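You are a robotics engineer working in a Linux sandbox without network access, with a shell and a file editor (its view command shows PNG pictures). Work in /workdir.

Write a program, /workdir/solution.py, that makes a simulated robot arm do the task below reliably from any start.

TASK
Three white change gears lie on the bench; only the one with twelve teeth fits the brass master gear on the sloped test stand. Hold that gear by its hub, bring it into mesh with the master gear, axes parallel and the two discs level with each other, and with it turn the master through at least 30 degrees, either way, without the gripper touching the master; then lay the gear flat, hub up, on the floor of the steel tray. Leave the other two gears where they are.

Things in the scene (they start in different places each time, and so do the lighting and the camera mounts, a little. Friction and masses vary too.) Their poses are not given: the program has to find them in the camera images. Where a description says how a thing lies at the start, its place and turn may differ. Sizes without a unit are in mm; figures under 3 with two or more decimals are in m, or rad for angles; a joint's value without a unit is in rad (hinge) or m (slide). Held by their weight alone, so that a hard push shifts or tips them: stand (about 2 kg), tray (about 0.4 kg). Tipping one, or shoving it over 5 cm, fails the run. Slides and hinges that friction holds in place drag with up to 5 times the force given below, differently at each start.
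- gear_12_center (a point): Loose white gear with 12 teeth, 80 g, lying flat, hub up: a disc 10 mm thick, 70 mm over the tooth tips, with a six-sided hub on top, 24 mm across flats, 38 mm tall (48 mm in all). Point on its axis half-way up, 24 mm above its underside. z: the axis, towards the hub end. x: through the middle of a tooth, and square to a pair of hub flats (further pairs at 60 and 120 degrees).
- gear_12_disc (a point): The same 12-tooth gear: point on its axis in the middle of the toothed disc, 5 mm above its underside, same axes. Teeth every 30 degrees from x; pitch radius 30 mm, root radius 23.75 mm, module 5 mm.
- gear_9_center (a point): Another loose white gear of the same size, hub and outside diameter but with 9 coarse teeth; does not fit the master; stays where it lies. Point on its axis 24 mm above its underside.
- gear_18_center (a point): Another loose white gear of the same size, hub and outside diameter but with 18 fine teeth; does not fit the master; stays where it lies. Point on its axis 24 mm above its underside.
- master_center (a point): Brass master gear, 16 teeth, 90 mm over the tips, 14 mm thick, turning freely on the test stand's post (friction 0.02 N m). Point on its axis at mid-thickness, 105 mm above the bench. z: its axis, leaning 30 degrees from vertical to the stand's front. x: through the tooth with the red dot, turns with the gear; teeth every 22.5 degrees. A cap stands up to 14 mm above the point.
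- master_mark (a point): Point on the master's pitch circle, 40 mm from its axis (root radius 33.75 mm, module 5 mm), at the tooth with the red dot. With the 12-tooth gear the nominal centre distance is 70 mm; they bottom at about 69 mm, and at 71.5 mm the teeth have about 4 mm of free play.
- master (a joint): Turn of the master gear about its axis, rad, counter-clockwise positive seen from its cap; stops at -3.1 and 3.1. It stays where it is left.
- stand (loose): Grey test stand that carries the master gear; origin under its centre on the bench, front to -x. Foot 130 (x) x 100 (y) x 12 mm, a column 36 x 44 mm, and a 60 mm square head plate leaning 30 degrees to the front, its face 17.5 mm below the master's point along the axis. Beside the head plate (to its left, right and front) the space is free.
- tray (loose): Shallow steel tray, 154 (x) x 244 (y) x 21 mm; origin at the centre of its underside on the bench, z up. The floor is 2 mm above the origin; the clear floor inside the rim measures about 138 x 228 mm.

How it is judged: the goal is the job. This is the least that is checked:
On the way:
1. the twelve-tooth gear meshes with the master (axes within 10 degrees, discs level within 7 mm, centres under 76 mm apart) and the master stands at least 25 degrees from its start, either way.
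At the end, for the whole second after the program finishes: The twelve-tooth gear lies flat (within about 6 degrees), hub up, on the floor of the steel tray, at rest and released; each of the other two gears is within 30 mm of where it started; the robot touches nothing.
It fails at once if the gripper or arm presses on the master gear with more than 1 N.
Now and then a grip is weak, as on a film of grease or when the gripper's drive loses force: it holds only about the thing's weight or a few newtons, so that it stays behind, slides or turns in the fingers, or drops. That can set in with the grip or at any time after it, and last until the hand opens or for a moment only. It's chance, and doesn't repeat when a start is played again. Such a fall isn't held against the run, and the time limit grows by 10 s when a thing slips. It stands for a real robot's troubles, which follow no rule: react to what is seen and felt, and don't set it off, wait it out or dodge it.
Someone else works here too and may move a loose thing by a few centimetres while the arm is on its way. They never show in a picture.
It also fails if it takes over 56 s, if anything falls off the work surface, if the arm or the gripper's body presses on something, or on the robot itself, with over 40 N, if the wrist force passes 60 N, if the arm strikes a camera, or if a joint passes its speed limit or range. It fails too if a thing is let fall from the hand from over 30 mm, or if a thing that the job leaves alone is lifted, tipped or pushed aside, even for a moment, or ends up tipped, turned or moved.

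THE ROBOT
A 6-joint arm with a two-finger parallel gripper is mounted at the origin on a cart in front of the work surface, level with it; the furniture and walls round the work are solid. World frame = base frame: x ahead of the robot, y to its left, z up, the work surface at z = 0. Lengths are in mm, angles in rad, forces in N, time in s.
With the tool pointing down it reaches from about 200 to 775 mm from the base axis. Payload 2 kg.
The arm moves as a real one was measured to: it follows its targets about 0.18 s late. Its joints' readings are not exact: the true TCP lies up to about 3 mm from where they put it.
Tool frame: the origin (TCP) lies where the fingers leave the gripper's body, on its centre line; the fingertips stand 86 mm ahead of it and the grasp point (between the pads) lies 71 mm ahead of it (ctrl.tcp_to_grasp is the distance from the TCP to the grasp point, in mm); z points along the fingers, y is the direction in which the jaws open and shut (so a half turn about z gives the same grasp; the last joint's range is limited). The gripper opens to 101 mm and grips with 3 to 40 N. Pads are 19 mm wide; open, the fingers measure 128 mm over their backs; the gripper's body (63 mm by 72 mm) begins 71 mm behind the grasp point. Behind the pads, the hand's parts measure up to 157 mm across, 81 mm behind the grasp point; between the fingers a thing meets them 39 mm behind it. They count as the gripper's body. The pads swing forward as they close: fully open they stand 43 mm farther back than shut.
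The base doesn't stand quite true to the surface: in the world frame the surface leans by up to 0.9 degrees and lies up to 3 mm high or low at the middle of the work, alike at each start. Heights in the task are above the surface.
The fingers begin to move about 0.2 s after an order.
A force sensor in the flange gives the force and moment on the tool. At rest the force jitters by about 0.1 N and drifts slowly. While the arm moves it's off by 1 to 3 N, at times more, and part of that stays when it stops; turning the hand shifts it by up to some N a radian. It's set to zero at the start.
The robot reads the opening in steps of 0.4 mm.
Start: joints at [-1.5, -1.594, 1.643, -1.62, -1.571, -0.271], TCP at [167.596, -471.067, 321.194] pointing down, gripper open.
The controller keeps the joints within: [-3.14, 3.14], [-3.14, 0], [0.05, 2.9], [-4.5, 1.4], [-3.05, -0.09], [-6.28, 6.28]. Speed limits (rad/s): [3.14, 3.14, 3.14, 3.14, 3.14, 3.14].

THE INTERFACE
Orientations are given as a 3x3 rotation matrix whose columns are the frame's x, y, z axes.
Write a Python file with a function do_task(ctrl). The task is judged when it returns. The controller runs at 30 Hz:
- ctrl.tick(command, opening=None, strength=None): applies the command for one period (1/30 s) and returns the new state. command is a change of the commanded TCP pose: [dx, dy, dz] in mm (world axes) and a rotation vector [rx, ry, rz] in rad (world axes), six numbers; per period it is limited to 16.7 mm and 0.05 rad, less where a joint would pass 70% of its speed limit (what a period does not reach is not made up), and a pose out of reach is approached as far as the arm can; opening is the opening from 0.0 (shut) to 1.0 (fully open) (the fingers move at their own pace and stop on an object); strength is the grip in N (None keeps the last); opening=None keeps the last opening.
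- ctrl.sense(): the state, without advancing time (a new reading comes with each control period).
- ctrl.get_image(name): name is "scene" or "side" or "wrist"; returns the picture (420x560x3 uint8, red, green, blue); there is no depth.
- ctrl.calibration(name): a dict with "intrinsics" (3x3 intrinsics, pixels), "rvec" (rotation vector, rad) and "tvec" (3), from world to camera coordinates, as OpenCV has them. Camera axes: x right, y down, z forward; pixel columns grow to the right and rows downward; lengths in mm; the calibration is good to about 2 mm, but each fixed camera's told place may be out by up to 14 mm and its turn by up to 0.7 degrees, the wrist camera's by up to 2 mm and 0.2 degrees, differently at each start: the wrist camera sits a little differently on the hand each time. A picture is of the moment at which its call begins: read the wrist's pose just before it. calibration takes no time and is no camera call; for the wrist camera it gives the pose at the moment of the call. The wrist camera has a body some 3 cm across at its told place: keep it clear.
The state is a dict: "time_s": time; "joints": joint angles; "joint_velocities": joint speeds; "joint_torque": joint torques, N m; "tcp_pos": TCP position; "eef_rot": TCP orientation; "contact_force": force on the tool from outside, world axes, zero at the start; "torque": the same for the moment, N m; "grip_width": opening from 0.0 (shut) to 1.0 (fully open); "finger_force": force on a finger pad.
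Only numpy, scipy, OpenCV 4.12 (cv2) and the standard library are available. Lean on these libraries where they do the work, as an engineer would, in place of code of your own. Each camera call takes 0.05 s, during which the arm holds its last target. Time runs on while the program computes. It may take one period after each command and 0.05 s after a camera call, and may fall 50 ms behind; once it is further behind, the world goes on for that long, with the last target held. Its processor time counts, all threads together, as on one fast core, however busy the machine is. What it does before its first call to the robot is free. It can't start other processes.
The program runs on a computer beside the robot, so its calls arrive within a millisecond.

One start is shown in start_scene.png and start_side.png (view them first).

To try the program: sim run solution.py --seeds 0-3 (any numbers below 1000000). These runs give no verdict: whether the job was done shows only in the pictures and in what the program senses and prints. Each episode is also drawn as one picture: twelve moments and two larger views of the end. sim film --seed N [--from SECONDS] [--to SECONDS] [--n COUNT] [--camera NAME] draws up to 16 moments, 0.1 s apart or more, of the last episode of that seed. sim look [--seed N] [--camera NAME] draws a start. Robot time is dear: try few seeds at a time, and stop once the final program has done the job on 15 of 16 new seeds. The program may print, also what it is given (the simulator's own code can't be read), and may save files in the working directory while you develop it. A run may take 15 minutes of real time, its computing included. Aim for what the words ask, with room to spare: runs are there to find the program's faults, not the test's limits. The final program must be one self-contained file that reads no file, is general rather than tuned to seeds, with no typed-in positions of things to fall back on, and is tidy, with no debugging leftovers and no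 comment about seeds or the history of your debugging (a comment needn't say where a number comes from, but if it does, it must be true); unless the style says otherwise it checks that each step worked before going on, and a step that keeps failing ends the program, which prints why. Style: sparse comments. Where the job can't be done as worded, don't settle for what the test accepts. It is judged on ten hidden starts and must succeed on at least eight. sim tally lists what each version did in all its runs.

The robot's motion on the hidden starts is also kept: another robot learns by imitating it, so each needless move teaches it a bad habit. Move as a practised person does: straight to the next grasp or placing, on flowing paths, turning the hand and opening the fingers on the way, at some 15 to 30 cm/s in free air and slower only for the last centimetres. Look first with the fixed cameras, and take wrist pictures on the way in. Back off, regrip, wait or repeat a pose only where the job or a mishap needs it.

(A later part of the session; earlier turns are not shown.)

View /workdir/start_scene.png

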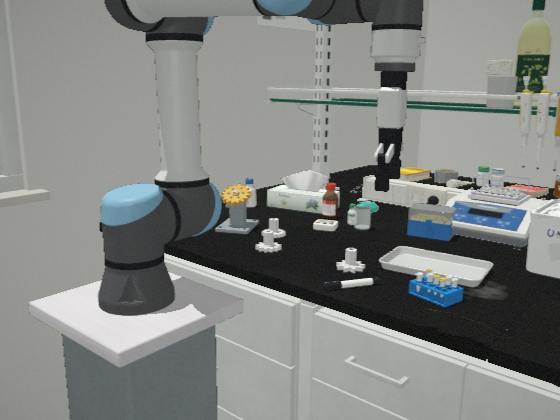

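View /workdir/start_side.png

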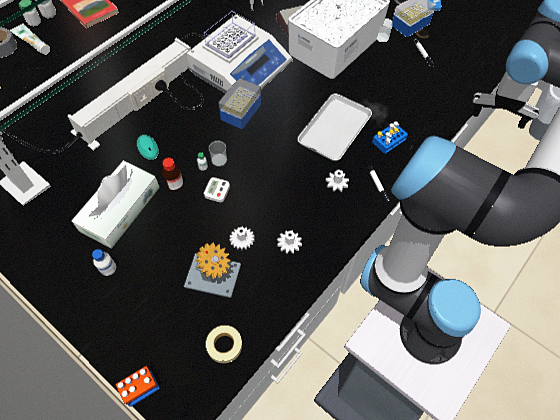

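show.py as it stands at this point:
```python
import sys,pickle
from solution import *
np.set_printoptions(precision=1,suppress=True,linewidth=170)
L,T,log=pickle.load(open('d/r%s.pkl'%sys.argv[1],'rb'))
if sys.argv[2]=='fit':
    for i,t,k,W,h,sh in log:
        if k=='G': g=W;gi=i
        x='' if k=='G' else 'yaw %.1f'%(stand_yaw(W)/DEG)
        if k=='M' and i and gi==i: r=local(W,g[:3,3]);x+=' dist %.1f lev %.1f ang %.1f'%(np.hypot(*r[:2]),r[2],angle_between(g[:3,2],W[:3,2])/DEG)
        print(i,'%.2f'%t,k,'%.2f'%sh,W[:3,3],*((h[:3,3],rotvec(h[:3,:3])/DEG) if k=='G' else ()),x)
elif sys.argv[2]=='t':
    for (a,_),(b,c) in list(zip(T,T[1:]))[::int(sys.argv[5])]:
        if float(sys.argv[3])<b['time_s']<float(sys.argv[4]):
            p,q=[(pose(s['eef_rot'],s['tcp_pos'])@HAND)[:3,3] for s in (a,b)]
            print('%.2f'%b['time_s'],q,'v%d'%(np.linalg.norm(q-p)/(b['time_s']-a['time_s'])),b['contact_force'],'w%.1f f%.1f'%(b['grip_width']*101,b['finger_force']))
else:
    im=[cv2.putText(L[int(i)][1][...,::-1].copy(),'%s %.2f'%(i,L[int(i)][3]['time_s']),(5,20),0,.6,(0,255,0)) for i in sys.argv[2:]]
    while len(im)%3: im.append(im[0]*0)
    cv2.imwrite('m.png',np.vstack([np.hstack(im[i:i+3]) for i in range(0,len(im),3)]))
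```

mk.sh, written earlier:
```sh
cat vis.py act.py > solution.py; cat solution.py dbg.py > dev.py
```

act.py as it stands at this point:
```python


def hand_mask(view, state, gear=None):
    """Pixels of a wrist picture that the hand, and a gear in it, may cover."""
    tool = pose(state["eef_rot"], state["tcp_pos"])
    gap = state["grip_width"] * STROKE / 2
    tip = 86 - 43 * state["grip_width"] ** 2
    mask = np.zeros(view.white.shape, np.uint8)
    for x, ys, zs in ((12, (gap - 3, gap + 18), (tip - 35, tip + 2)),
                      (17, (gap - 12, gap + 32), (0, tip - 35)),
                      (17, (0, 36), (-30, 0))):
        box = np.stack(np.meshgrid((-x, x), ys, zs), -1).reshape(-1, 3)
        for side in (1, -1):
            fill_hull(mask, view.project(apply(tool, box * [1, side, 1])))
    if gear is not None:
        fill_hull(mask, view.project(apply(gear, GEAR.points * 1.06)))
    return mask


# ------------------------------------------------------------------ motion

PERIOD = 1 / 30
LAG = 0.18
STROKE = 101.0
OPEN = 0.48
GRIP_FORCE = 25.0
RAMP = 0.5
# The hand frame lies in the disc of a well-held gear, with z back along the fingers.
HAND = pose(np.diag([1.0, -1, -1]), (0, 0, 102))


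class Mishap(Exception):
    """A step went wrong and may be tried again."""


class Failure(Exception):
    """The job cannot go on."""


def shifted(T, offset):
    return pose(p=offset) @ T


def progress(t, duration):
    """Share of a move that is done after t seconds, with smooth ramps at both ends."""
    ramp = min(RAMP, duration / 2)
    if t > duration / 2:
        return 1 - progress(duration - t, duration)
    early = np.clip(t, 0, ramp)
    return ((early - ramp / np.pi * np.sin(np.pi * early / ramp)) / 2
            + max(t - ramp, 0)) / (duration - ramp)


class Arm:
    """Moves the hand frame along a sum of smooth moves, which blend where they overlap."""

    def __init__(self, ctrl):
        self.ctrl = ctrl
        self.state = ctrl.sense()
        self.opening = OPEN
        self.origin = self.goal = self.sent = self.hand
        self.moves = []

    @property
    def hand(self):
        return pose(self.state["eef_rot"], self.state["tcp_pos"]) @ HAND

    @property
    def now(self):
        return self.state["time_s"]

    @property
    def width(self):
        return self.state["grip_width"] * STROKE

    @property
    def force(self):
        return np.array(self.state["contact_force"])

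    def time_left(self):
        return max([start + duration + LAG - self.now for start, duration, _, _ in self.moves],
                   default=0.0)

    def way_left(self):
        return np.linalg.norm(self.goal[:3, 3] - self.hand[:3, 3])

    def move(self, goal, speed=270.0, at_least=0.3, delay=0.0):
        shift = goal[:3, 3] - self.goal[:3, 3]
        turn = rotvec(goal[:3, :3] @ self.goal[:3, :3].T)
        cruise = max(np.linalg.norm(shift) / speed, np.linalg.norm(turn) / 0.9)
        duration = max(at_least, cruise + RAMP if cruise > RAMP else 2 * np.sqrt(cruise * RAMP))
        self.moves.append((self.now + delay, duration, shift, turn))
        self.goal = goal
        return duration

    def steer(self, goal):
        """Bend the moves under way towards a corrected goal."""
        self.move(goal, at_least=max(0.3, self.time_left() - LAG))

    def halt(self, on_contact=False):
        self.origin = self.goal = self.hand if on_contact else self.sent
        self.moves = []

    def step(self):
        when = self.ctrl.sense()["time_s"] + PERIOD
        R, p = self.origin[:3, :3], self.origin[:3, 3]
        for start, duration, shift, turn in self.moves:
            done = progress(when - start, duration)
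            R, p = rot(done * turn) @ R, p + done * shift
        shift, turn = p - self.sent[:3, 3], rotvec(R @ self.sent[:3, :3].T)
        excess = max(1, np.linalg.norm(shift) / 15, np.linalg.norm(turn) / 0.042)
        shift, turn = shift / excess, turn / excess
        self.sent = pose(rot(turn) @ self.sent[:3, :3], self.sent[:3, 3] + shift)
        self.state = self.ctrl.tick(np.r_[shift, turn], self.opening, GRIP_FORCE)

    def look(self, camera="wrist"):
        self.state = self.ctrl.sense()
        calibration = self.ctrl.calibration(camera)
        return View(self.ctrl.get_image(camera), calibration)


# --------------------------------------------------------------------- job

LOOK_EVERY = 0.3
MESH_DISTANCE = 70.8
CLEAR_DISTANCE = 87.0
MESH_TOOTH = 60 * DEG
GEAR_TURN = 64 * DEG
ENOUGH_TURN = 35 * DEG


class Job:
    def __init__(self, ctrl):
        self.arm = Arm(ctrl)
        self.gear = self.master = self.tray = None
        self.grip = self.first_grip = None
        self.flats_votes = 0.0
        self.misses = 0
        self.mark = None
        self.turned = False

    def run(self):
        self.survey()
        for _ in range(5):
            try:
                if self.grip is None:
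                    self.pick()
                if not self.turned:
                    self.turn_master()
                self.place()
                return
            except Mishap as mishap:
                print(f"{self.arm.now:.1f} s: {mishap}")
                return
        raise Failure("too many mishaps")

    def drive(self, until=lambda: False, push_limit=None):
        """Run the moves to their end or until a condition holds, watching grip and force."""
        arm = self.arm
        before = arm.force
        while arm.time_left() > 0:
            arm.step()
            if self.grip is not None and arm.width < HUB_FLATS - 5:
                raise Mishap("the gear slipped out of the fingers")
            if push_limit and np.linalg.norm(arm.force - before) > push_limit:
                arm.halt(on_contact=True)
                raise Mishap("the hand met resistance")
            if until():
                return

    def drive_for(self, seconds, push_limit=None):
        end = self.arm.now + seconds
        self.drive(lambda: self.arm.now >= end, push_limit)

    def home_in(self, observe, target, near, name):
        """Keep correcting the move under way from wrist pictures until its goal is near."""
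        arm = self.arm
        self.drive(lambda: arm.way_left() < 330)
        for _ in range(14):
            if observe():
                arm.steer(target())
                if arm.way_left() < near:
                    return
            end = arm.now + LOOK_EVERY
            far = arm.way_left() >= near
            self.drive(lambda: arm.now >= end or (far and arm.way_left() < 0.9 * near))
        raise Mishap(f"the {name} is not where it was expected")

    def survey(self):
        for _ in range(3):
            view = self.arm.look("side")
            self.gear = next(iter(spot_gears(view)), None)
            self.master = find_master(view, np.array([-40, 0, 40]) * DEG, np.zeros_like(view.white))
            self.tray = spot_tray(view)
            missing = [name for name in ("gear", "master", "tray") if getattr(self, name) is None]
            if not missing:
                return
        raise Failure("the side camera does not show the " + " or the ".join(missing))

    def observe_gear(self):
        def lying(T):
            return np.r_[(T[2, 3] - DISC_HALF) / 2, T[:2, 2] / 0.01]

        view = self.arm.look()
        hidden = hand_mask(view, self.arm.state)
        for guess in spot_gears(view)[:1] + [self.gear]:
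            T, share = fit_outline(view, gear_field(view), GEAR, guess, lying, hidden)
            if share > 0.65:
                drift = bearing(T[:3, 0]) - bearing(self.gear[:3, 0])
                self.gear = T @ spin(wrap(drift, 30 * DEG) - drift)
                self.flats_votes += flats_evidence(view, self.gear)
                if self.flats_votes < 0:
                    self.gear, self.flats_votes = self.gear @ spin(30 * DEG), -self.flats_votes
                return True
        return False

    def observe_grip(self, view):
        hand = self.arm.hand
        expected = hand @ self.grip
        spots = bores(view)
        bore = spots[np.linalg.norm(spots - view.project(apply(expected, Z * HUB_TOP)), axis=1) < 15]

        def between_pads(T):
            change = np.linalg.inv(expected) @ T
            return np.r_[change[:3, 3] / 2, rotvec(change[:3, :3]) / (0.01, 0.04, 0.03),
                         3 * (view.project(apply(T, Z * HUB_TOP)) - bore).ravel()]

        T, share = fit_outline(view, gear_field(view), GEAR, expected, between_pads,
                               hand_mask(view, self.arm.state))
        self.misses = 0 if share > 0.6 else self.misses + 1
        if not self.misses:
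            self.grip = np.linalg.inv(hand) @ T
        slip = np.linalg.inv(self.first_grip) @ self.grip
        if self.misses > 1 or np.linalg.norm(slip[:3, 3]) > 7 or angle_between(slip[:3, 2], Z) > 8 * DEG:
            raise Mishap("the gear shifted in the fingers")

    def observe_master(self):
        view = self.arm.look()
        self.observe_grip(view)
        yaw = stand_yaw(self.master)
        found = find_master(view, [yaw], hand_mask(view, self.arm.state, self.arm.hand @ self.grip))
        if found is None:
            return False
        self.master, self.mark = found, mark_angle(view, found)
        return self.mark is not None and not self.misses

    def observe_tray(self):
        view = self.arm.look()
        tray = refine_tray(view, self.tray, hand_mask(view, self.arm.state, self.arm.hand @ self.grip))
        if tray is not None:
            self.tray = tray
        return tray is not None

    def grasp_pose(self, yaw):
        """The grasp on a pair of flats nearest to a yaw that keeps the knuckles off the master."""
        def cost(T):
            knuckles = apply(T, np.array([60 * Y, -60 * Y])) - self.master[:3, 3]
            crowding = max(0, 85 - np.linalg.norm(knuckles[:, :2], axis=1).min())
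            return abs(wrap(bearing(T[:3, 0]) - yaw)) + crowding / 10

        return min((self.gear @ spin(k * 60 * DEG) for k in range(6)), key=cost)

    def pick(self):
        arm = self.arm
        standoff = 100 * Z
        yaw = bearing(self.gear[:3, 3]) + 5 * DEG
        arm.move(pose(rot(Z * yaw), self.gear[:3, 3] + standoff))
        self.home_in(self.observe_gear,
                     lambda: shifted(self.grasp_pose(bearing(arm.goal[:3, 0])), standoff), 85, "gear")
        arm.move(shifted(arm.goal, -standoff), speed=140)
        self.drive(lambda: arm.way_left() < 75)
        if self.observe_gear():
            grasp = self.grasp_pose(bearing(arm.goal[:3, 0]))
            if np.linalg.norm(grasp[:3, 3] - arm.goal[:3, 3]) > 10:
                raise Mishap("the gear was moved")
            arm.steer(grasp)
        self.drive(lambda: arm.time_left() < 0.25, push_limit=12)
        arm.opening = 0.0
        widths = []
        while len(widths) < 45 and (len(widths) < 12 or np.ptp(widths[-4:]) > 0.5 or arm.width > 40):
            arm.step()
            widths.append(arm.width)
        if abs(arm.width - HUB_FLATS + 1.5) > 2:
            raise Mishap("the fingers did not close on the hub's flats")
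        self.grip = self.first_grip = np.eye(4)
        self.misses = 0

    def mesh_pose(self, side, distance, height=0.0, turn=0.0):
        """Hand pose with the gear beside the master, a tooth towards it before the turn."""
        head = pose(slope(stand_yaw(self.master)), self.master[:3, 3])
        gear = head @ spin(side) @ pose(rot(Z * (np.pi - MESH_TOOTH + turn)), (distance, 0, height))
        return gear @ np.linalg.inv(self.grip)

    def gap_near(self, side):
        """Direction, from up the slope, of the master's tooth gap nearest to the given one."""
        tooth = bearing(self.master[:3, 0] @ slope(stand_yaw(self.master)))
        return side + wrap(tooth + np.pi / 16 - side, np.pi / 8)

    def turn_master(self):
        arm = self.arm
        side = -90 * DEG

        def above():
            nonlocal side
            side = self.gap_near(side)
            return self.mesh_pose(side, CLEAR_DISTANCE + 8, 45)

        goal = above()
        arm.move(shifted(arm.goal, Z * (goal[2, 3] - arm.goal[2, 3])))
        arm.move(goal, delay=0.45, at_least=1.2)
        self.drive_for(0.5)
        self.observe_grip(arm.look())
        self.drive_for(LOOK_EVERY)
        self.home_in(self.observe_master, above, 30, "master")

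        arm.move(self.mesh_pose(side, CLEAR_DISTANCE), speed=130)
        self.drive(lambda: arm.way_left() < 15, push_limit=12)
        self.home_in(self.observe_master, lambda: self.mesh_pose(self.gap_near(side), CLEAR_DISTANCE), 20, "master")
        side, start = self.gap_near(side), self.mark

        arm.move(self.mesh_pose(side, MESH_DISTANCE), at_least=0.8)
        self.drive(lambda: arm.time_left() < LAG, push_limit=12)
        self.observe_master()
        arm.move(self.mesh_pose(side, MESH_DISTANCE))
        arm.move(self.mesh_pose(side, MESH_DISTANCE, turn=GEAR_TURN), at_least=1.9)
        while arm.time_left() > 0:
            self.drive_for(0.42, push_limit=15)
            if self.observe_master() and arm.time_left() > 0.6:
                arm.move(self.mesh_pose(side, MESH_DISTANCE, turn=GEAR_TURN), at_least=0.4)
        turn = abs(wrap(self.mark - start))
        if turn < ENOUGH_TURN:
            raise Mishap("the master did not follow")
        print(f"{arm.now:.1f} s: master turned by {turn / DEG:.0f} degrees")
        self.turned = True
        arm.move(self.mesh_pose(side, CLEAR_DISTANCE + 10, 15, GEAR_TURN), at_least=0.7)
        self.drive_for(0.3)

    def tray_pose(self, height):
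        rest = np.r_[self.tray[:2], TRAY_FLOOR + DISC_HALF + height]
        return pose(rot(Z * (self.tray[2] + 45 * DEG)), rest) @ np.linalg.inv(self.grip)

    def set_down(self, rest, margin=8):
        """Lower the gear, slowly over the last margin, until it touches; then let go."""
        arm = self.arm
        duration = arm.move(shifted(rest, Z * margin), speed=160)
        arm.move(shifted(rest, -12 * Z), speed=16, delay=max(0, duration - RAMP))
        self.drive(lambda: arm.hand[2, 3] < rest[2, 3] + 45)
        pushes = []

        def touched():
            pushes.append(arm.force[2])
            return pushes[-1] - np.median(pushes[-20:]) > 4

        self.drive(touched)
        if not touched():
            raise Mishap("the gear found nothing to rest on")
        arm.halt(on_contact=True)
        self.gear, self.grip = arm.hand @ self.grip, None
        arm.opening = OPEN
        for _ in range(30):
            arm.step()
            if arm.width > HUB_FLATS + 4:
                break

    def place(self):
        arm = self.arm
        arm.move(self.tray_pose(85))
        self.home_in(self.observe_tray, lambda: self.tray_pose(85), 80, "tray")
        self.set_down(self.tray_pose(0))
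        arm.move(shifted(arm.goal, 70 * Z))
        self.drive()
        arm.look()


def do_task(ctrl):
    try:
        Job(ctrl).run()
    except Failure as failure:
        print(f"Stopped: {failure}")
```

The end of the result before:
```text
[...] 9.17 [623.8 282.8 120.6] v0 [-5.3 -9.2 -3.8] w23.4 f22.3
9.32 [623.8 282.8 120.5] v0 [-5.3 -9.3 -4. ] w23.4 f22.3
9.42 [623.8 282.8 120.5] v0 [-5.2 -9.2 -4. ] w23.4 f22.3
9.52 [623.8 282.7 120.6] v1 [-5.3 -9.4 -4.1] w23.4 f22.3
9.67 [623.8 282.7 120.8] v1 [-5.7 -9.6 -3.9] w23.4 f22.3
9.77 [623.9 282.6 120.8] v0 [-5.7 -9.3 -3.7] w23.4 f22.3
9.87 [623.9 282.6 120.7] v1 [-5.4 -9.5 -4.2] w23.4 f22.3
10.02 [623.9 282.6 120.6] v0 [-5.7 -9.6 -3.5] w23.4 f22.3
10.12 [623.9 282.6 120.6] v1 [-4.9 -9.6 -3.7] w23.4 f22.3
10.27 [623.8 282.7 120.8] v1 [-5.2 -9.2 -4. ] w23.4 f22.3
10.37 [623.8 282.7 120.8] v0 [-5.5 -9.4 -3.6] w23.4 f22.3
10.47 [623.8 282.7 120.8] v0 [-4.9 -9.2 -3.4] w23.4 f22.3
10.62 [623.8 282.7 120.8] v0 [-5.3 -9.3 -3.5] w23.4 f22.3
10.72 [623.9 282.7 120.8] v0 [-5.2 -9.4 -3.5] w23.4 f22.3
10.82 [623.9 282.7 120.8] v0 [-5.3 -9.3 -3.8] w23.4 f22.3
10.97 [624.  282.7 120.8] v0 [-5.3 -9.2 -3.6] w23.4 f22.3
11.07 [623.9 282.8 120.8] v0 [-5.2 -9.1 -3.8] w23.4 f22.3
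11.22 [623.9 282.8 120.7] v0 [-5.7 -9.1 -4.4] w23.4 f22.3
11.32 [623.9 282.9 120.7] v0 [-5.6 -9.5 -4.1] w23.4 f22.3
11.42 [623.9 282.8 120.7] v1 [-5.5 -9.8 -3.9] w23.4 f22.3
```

```bash
cd /workdir; python3 - <<'E'
s=open('act.py').read()
s=s.replace('''        self.sent = pose(rot(turn) @ self.sent[:3, :3], self.sent[:3, 3] + shift)
        self.state = self.ctrl.tick(np.r_[shift, turn], self.opening, GRIP_FORCE)''','''        target = pose(rot(turn) @ self.sent[:3, :3], self.sent[:3, 3] + shift)
        tcp_shift = ((target - self.sent) @ np.linalg.inv(HAND))[:3, 3]
        self.sent = target
        self.state = self.ctrl.tick(np.r_[tcp_shift, turn], self.opening, GRIP_FORCE)''').replace("np.linalg.norm(shift) / 15, np.linalg.norm(turn) / 0.042","np.linalg.norm(shift) / 12.5, np.linalg.norm(turn) / 0.04")
s=s.replace("HUB_FLATS + 1.5) > 2:","HUB_FLATS) > 1.6:")
open('act.py','w').write(s)
E
sh mk.sh; sim run dev.py --seeds 0;python3 show.py 56874 fit | tail -n +9; python3 show.py 56874 t 5.5 25 3
```

```text
seed 0: ran (6.05 s)
  peaks (forces smoothed over 0.04 s; joint_speed as a share of its limit): {'wrist_N': 5.26, 'joint_speed': 0.26}
  printed:
    4.8 s: the gear slipped out of the fingers
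    d/r56874.pkl gear [457.3  64.5   4.5] tray [ 619.2 -301.1   -0.2]
seed 0 drawn, picture: /workdir/pics/film_14_0.png
1 run
6 4.67 G 0.00 [454.   63.7  31.4] [-3.4 -0.2 -1.5] [-0.  -0.8  0.7]
```

```bash
cd /workdir; python3 show.py 56874 t 3.9 25 1; cp d/r56874.pkl d/rslip1.pkl;  sim run dev.py --seeds 0;python3 show.py 56874 fit | tail -n +9; python3 show.py 56874 t 5.5 25 3
```

```text
3.93 [457.3  64.5   4.8] v4 [-7.3 -3.8 -0.6] w37.2 f0.0
3.97 [457.3  64.5   4.7] v2 [-7.2 -3.8 -0.2] w33.0 f0.0
4.00 [457.3  64.5   4.6] v1 [-7.5 -3.5 -0.2] w28.7 f0.0
4.03 [457.3  64.5   4.6] v1 [-7.7 -3.6  1.5] w24.5 f1.0
4.07 [457.5  64.4   4.8] v7 [-8.4 -3.3  6.2] w23.4 f23.1
4.10 [457.5  64.4   4.7] v0 [-8.3 -3.9  4.7] w23.4 f22.9
4.13 [457.5  64.4   4.7] v0 [-8.1 -4.1  5.1] w23.4 f22.9
4.17 [457.5  64.4   4.7] v0 [-8.7 -3.8  4.9] w23.4 f22.9
4.20 [457.5  64.4   4.7] v0 [-8.5 -3.6  5.2] w23.4 f22.9
4.23 [457.5  64.4   4.7] v0 [-6.8 -3.8  2.2] w23.4 f22.6
4.27 [457.5  64.4   4.7] v1 [-7.2 -3.7 -0. ] w23.8 f11.8
4.30 [457.4  64.5   4.6] v3 [-7.  -3.6 -0.3] w23.8 f4.5
4.33 [457.3  64.5   4.7] v4 [-7.3 -3.7 -0.5] w24.1 f3.2
4.37 [457.2  64.5   5. ] v9 [-7.3 -3.7 -0.9] w24.1 f2.9
4.40 [457.2  64.5   5.7] v19 [-7.6 -3.8 -0.7] w24.1 f2.8
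4.43 [457.1  64.5   6.7] v31 [-7.3 -3.5 -1. ] w24.1 f2.7
4.47 [457.1  64.5   8.3] v47 [-7.  -3.7 -1.5] w24.1 f2.6
4.50 [457.1  64.5  10.5] v66 [-6.8 -4.  -1.1] w24.1 f2.4
4.53 [457.1  64.5  13.4] v87 [-6.9 -3.4 -1.7] w23.8 f2.4
4.57 [457.1  64.5  17.1] v110 [-6.6 -3.9 -1.7] w23.8 f2.6
4.60 [457.1  64.4  21.6] v134 [-6.7 -3.5 -1.3] w23.8 f2.6
4.63 [457.2  64.4  26.9] v158 [-6.7 -3.6 -1.4] w23.8 f2.5
4.67 [457.3  64.4  32.9] v180 [-7.1 -4.5 -1.7] w19.2 f0.0
4.75 [457.8  64.4  50. ] v205 [-7.2 -4.7  1.4] w2.5 f0.0
seed 0: ran (16.58 s)
  peaks (forces smoothed over 0.04 s; joint_speed as a share of its limit): {'wrist_N': 12.67, 'joint_speed': 0.28}
  printed:
    9.8 s: master turned by 47 degrees
    d/r56874.pkl gear [ 636.7 -328.1    3.6] tray [ 636.7 -328.1   -0.2]
seed 0 drawn, picture: /workdir/pics/film_15_0.png
1 run
6 4.67 G 1.00 [457.3  64.4  32.4] [ 0.  -0.  -0.4] [ 0.3 -0.4  0. ] 
7 5.02 G 1.00 [462.1  70.9 110.8] [ 0.1 -0.  -0.5] [ 0.4 -0.5 -0. ] 
8 5.33 G 1.00 [480.1 104.8 140.2] [ 0.3 -0.   0.1] [ 0.3 -0.5 -0. ] 
8 5.33 M 0.00 [519.5 299.1 105. ] yaw 36.4 dist 172.4 lev 104.0 ang 23.3
9 5.65 G 0.61 [504.1 149.  142.4] [ 0.3 -0.1  0.4] [0.3 0.  0.2] 
9 5.65 M 0.97 [529.1 325.2 105. ] yaw 36.1 dist 154.9 lev 95.2 ang 17.0
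10 5.97 G 1.00 [529.7 193.5 142.3] [ 0.3 -0.1 -0.1] [ 0.3 -0.4  0. ] 
10 5.97 M 0.96 [529.  324.4 105.8] yaw 36.0 dist 116.4 lev 70.1 ang 9.0
11 6.18 G 1.00 [549.8 218.9 143.2] [ 0.3 -0.1 -0.3] [ 0.3 -0.5  0. ] 
11 6.18 M 0.90 [529.1 324.3 105.7] yaw 35.4 dist 99.8 lev 54.7 ang 3.9
12 6.90 G 1.00 [578.8 250.6 117.1] [ 0.2 -0.1 -0.4] [ 0.3 -0.5  0. ] 
12 6.90 M 0.90 [529.2 324.  105.9] yaw 35.9 dist 88.7 lev 11.1 ang 0.8
13 7.72 G 0.88 [573.4 266.7 106.7] [-0.  -0.3 -0.7] [ 0.2 -0.4  0.3] 
13 7.72 M 0.92 [529.2 324.  106.1] yaw 35.5 dist 72.4 lev -0.9 ang 0.8
14 8.17 G 0.88 [572.1 267.7 107.8] [ 0.2 -0.3 -0.4] [ 0.2 -0.3  0.2] 
14 8.17 M 0.93 [529.1 324.  106. ] yaw 35.4 dist 70.8 lev 0.3 ang 0.7
15 8.62 G 0.91 [572.2 267.2 108.1] [ 0.1 -0.3  0. ] [0.2 0.  0.3] 
15 8.62 M 0.97 [529.5 324.  106.2] yaw 34.8 dist 71.0 lev 0.3 ang 0.9
16 9.07 G 0.95 [572.3 266.8 107.7] [-0.  -0.2 -0.1] [ 0.2 -0.2  0.1] 
16 9.07 M 0.96 [529.9 324.1 106. ] yaw 32.7 dist 71.3 lev -0.9 ang 1.3
17 9.52 G 0.89 [570.2 266.  107.8] [ 0.2 -0.2  0.4] [0.  0.2 0. ] 
17 9.52 M 0.94 [530.1 324.3 106. ] yaw 34.2 dist 70.8 lev 1.3 ang 1.1
18 9.80 G 0.89 [569.7 265.9 107.9] [ 0.3 -0.2  0.5] [0.1 0.1 0.1] 
18 9.80 M 0.94 [530.2 324.4 105.7] yaw 34.4 dist 70.6 lev 2.1 ang 1.4
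5.52 [492.7 128.7 141.9] v146 [-8.2 -7.2 -0.9] w23.4 f22.2
5.62 [501.1 143.7 142. ] v179 [-7.8 -6.1 -1.9] w23.4 f22.2
5.77 [512.6 165.3 141.9] v133 [-6.9 -7.6 -2.8] w23.4 f22.2
5.87 [520.  178.2 142.1] v162 [-6.8 -8.5 -2.4] w23.4 f22.2
5.97 [529.4 193.3 142.3] v178 [-5.9 -8.  -2. ] w23.4 f22.2
6.12 [542.9 211.5 142.9] v135 [-6.8 -8.5 -3.5] w23.4 f22.2
6.27 [556.9 225.9 144.1] v125 [-6.1 -9.2 -4.1] w23.4 f22.3
6.37 [563.  231.3 144.8] v71 [-5.6 -9.4 -4. ] w23.4 f22.3
6.47 [566.9 234.7 144.5] v44 [-6.  -9.4 -3.4] w23.4 f22.3
6.57 [569.5 237.7 141.6] v55 [-6.  -9.9 -3.9] w23.4 f22.3
6.67 [572.1 241.1 135.6] v82 [-4.9 -9.4 -3.7] w23.4 f22.3
6.77 [575.  245.2 127.7] v96 [-5.5 -9.7 -4.2] w23.4 f22.3
6.87 [577.7 249.2 119.7] v88 [-5.4 -8.8 -3.6] w23.4 f22.3
7.02 [580.4 253.2 111.5] v44 [-5.4 -9.2 -4.2] w23.4 f22.3
7.12 [581.1 254.6 109.1] v22 [-5.4 -8.9 -3.8] w23.4 f22.3
7.22 [581.  255.6 108.1] v14 [-5.3 -9.  -4. ] w23.4 f22.3
7.32 [579.9 257.3 107.7] v24 [-4.9 -9.6 -4. ] w23.4 f22.3
7.42 [578.1 259.9 107.5] v33 [-5.6 -9.4 -4.2] w23.4 f22.3
7.52 [575.9 262.7 107.4] v35 [-4.8 -9.2 -4. ] w23.4 f22.3
7.62 [574.1 265.1 107.4] v27 [-5.1 -8.9 -4. ] w23.4 f22.3
7.72 [572.9 266.6 107.3] v15 [-4.7 -8.8 -4.2] w23.4 f22.3
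7.87 [572.2 267.5 107.3] v3 [-4.9 -9.2 -4. ] w23.4 f22.3
7.97 [571.9 267.6 107.4] v3 [-5.1 -9.3 -4.1] w23.4 f22.3
8.07 [571.6 267.6 107.6] v3 [-5.1 -9.  -3.9] w23.4 f22.3
8.17 [571.7 267.6 108. ] v3 [-3.4 -8.7 -3.1] w23.4 f22.2
8.32 [571.8 267.4 108.2] v2 [ -1.9 -10.2  -2.6] w23.4 f22.3
8.42 [572.  267.1 108.2] v4 [ -0.8 -12.   -2.3] w23.4 f22.3
8.52 [572.  267.1 108. ] v2 [ -1.5 -11.4  -2.8] w23.4 f22.3
8.62 [571.9 267.2 107.9] v1 [ -1.3 -12.6  -2.7] w23.4 f22.4
8.77 [571.9 267.2 107.8] v0 [  0.1 -11.4  -2.7] w23.4 f22.3
8.87 [571.9 267.3 107.7] v1 [ -1.1 -10.4  -3. ] w23.4 f22.3
8.97 [571.9 267.1 107.7] v3 [  0.  -12.6  -1.6] w23.4 f22.3
9.07 [572.1 266.7 107.7] v4 [  1.6 -14.   -1.8] w23.4 f22.3
9.22 [572.  266.7 107.6] v0 [  1.5 -13.4  -2. ] w23.4 f22.3
9.32 [571.7 266.5 107.5] v5 [  2.2 -12.1  -2.4] w23.4 f22.3
9.42 [571.  266.2 107.4] v8 [  2.3 -11.9  -2.1] w23.4 f22.2
9.52 [570.4 265.8 107.4] v6 [  2.3 -11.5  -2.4] w23.4 f22.2
9.67 [570.  265.7 107.3] v1 [  1.7 -11.6  -1.3] w23.4 f22.3
9.77 [569.9 265.6 107.4] v0 [  1.7 -11.2  -1.2] w23.4 f22.3
9.92 [569.9 265.6 107.4] v0 [  2.1 -11.2  -1.1] w23.4 f22.3
10.02 [570.  265.2 107.5] v7 [  0.5 -11.5  -1.7] w23.4 f22.3
10.12 [570.7 263.3 108.2] v30 [  0.8 -11.4  -2.5] w23.4 f22.3
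10.22 [572.7 259.2 110.4] v58 [ -0.4 -11.5  -2.5] w23.4 f22.3
10.32 [575.6 253.1 113.3] v81 [  0.  -11.9  -2.3] w23.4 f22.3
10.42 [578.6 244.3 116. ] v105 [  0.1 -11.1  -1.6] w23.4 f22.3
10.52 [581.1 231.6 117.6] v143 [  0.2 -11.4  -2.2] w23.4 f22.3
10.62 [583.2 214.  117.7] v193 [  0.  -11.8  -2.1] w23.4 f22.4
10.72 [585.2 191.7 116.9] v236 [ -0.5 -11.9  -0.8] w23.4 f22.4
10.82 [587.1 166.5 115.7] v257 [ -1.6 -12.8  -2.4] w23.4 f22.4
10.92 [589.1 140.2 114.4] v265 [ -0.8 -12.2  -2.6] w23.4 f22.4
11.02 [591.  113.6 113. ] v268 [ -1.7 -12.2  -2. ] w23.4 f22.4
11.12 [592.8  86.8 111.6] v268 [ -3.5 -12.4  -2.7] w23.4 f22.3
11.22 [594.7  59.9 110.2] v269 [ -4.4 -10.5  -4. ] w23.4 f22.3
11.32 [596.5  33.  108.8] v269 [ -4.4 -12.1  -2.4] w23.4 f22.3
11.47 [599.1  -4.7 106.9] v214 [ -4.8 -11.   -3.5] w23.4 f22.3
11.57 [600.6 -28.8 105.6] v269 [-5.4 -9.5 -2.5] w23.4 f22.3
11.67 [602.9 -58.3 104.2] v296 [ -5.3 -11.4  -1.6] w23.4 f22.3
11.82 [605.3 -96.4 102.1] v220 [-6.6 -9.6 -2. ] w23.4 f22.3
11.92 [ 607.3 -123.4  100.9] v294 [-5.  -9.5 -1.1] w23.4 f22.3
12.07 [ 610.4 -166.7   98.7] v280 [ -5.4 -11.   -1.9] w23.4 f22.3
12.17 [ 611.8 -189.7   97.4] v243 [-7.4 -7.6 -2.7] w23.4 f22.3
12.27 [ 615.1 -219.3   96.2] v319 [-7.7 -7.2 -1.8] w23.4 f22.3
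12.42 [ 621.8 -264.7   94.1] v253 [-8.5 -6.6 -1.5] w23.4 f22.3
12.57 [ 628.8 -298.6   92.6] v209 [-7.3 -5.5 -1.1] w23.4 f22.3
12.67 [ 633.  -315.6   91. ] v144 [-7.8 -8.3 -1. ] w23.4 f22.3
12.77 [ 635.1 -323.7   87.1] v77 [-7.2 -7.1 -0.3] w23.4 f22.3
12.87 [ 635.9 -326.7   79.6] v92 [-7.8 -7.1 -0.3] w23.4 f22.3
12.97 [ 636.3 -327.8   68.3] v124 [-7.  -7.1  0.4] w23.4 f22.3
13.07 [ 636.4 -328.1   54.4] v142 [-6.8 -6.1 -0.6] w23.4 f22.3
13.17 [ 636.4 -328.2   40.3] v137 [-8.  -6.5 -0.5] w23.4 f22.3
13.27 [ 636.3 -328.1   28.1] v111 [-7.9 -6.4 -1.5] w23.4 f22.3
13.37 [ 636.2 -328.1   19.4] v74 [-7.5 -6.4 -1.3] w23.4 f22.3
13.47 [ 636.2 -328.1   14.3] v40 [-7.9 -6.3 -1. ] w23.4 f22.3
13.57 [ 636.2 -328.1   11.2] v25 [-7.9 -6.5 -1. ] w23.4 f22.3
13.67 [ 636.2 -328.1    9.1] v19 [-7.1 -6.7 -0.9] w23.4 f22.3
13.77 [ 636.2 -328.1    7.4] v16 [-7.4 -6.5 -0.5] w23.4 f22.3
13.87 [ 636.2 -328.1    5.7] v16 [-7.7 -6.5 -0.4] w23.4 f22.3
13.97 [ 636.2 -328.1    4.1] v16 [-8.1 -6.6 -0.3] w23.4 f22.3
14.07 [ 636.5 -328.3    3.1] v5 [-10.2  -4.2  13.1] w23.4 f24.1
14.17 [ 636.6 -328.4    3.2] v2 [-9.2 -5.   8. ] w23.4 f23.4
14.27 [ 636.5 -328.3    3.2] v3 [-8.  -6.8  0.2] w26.2 f0.0
14.37 [ 636.4 -328.2    3.1] v0 [-7.9 -6.4  0.3] w39.0 f0.0
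14.47 [ 636.3 -328.1    3.4] v6 [-7.4 -6.8  0. ] w48.2 f0.0
14.57 [ 636.2 -328.1    6. ] v39 [-7.5 -7.  -0.5] w48.6 f0.0
14.67 [ 636.2 -328.1   14. ] v101 [-7.4 -6.6 -0.7] w48.6 f0.0
14.77 [ 636.3 -328.2   27.9] v154 [-7.1 -6.1  0.3] w48.6 f0.0
14.87 [ 636.6 -328.3   44.6] v166 [-7.9 -6.9 -0.8] w48.6 f0.0
14.97 [ 636.7 -328.4   58.9] v127 [-7.9 -6.7  0.9] w48.6 f0.0
15.07 [ 636.7 -328.4   67.7] v66 [-7.7 -6.5  0.6] w48.6 f0.0
15.17 [ 636.5 -328.3   71.3] v25 [-8.1 -6.5  0.1] w48.6 f0.0
```

```bash
cd /workdir; python3 show.py 56874 8 9 12 13 15 18 -4 -2 -1; cp d/r56874.pkl d/rok0.pkl
```

View /workdir/m.png

View /workdir/pics/film_15_0.png

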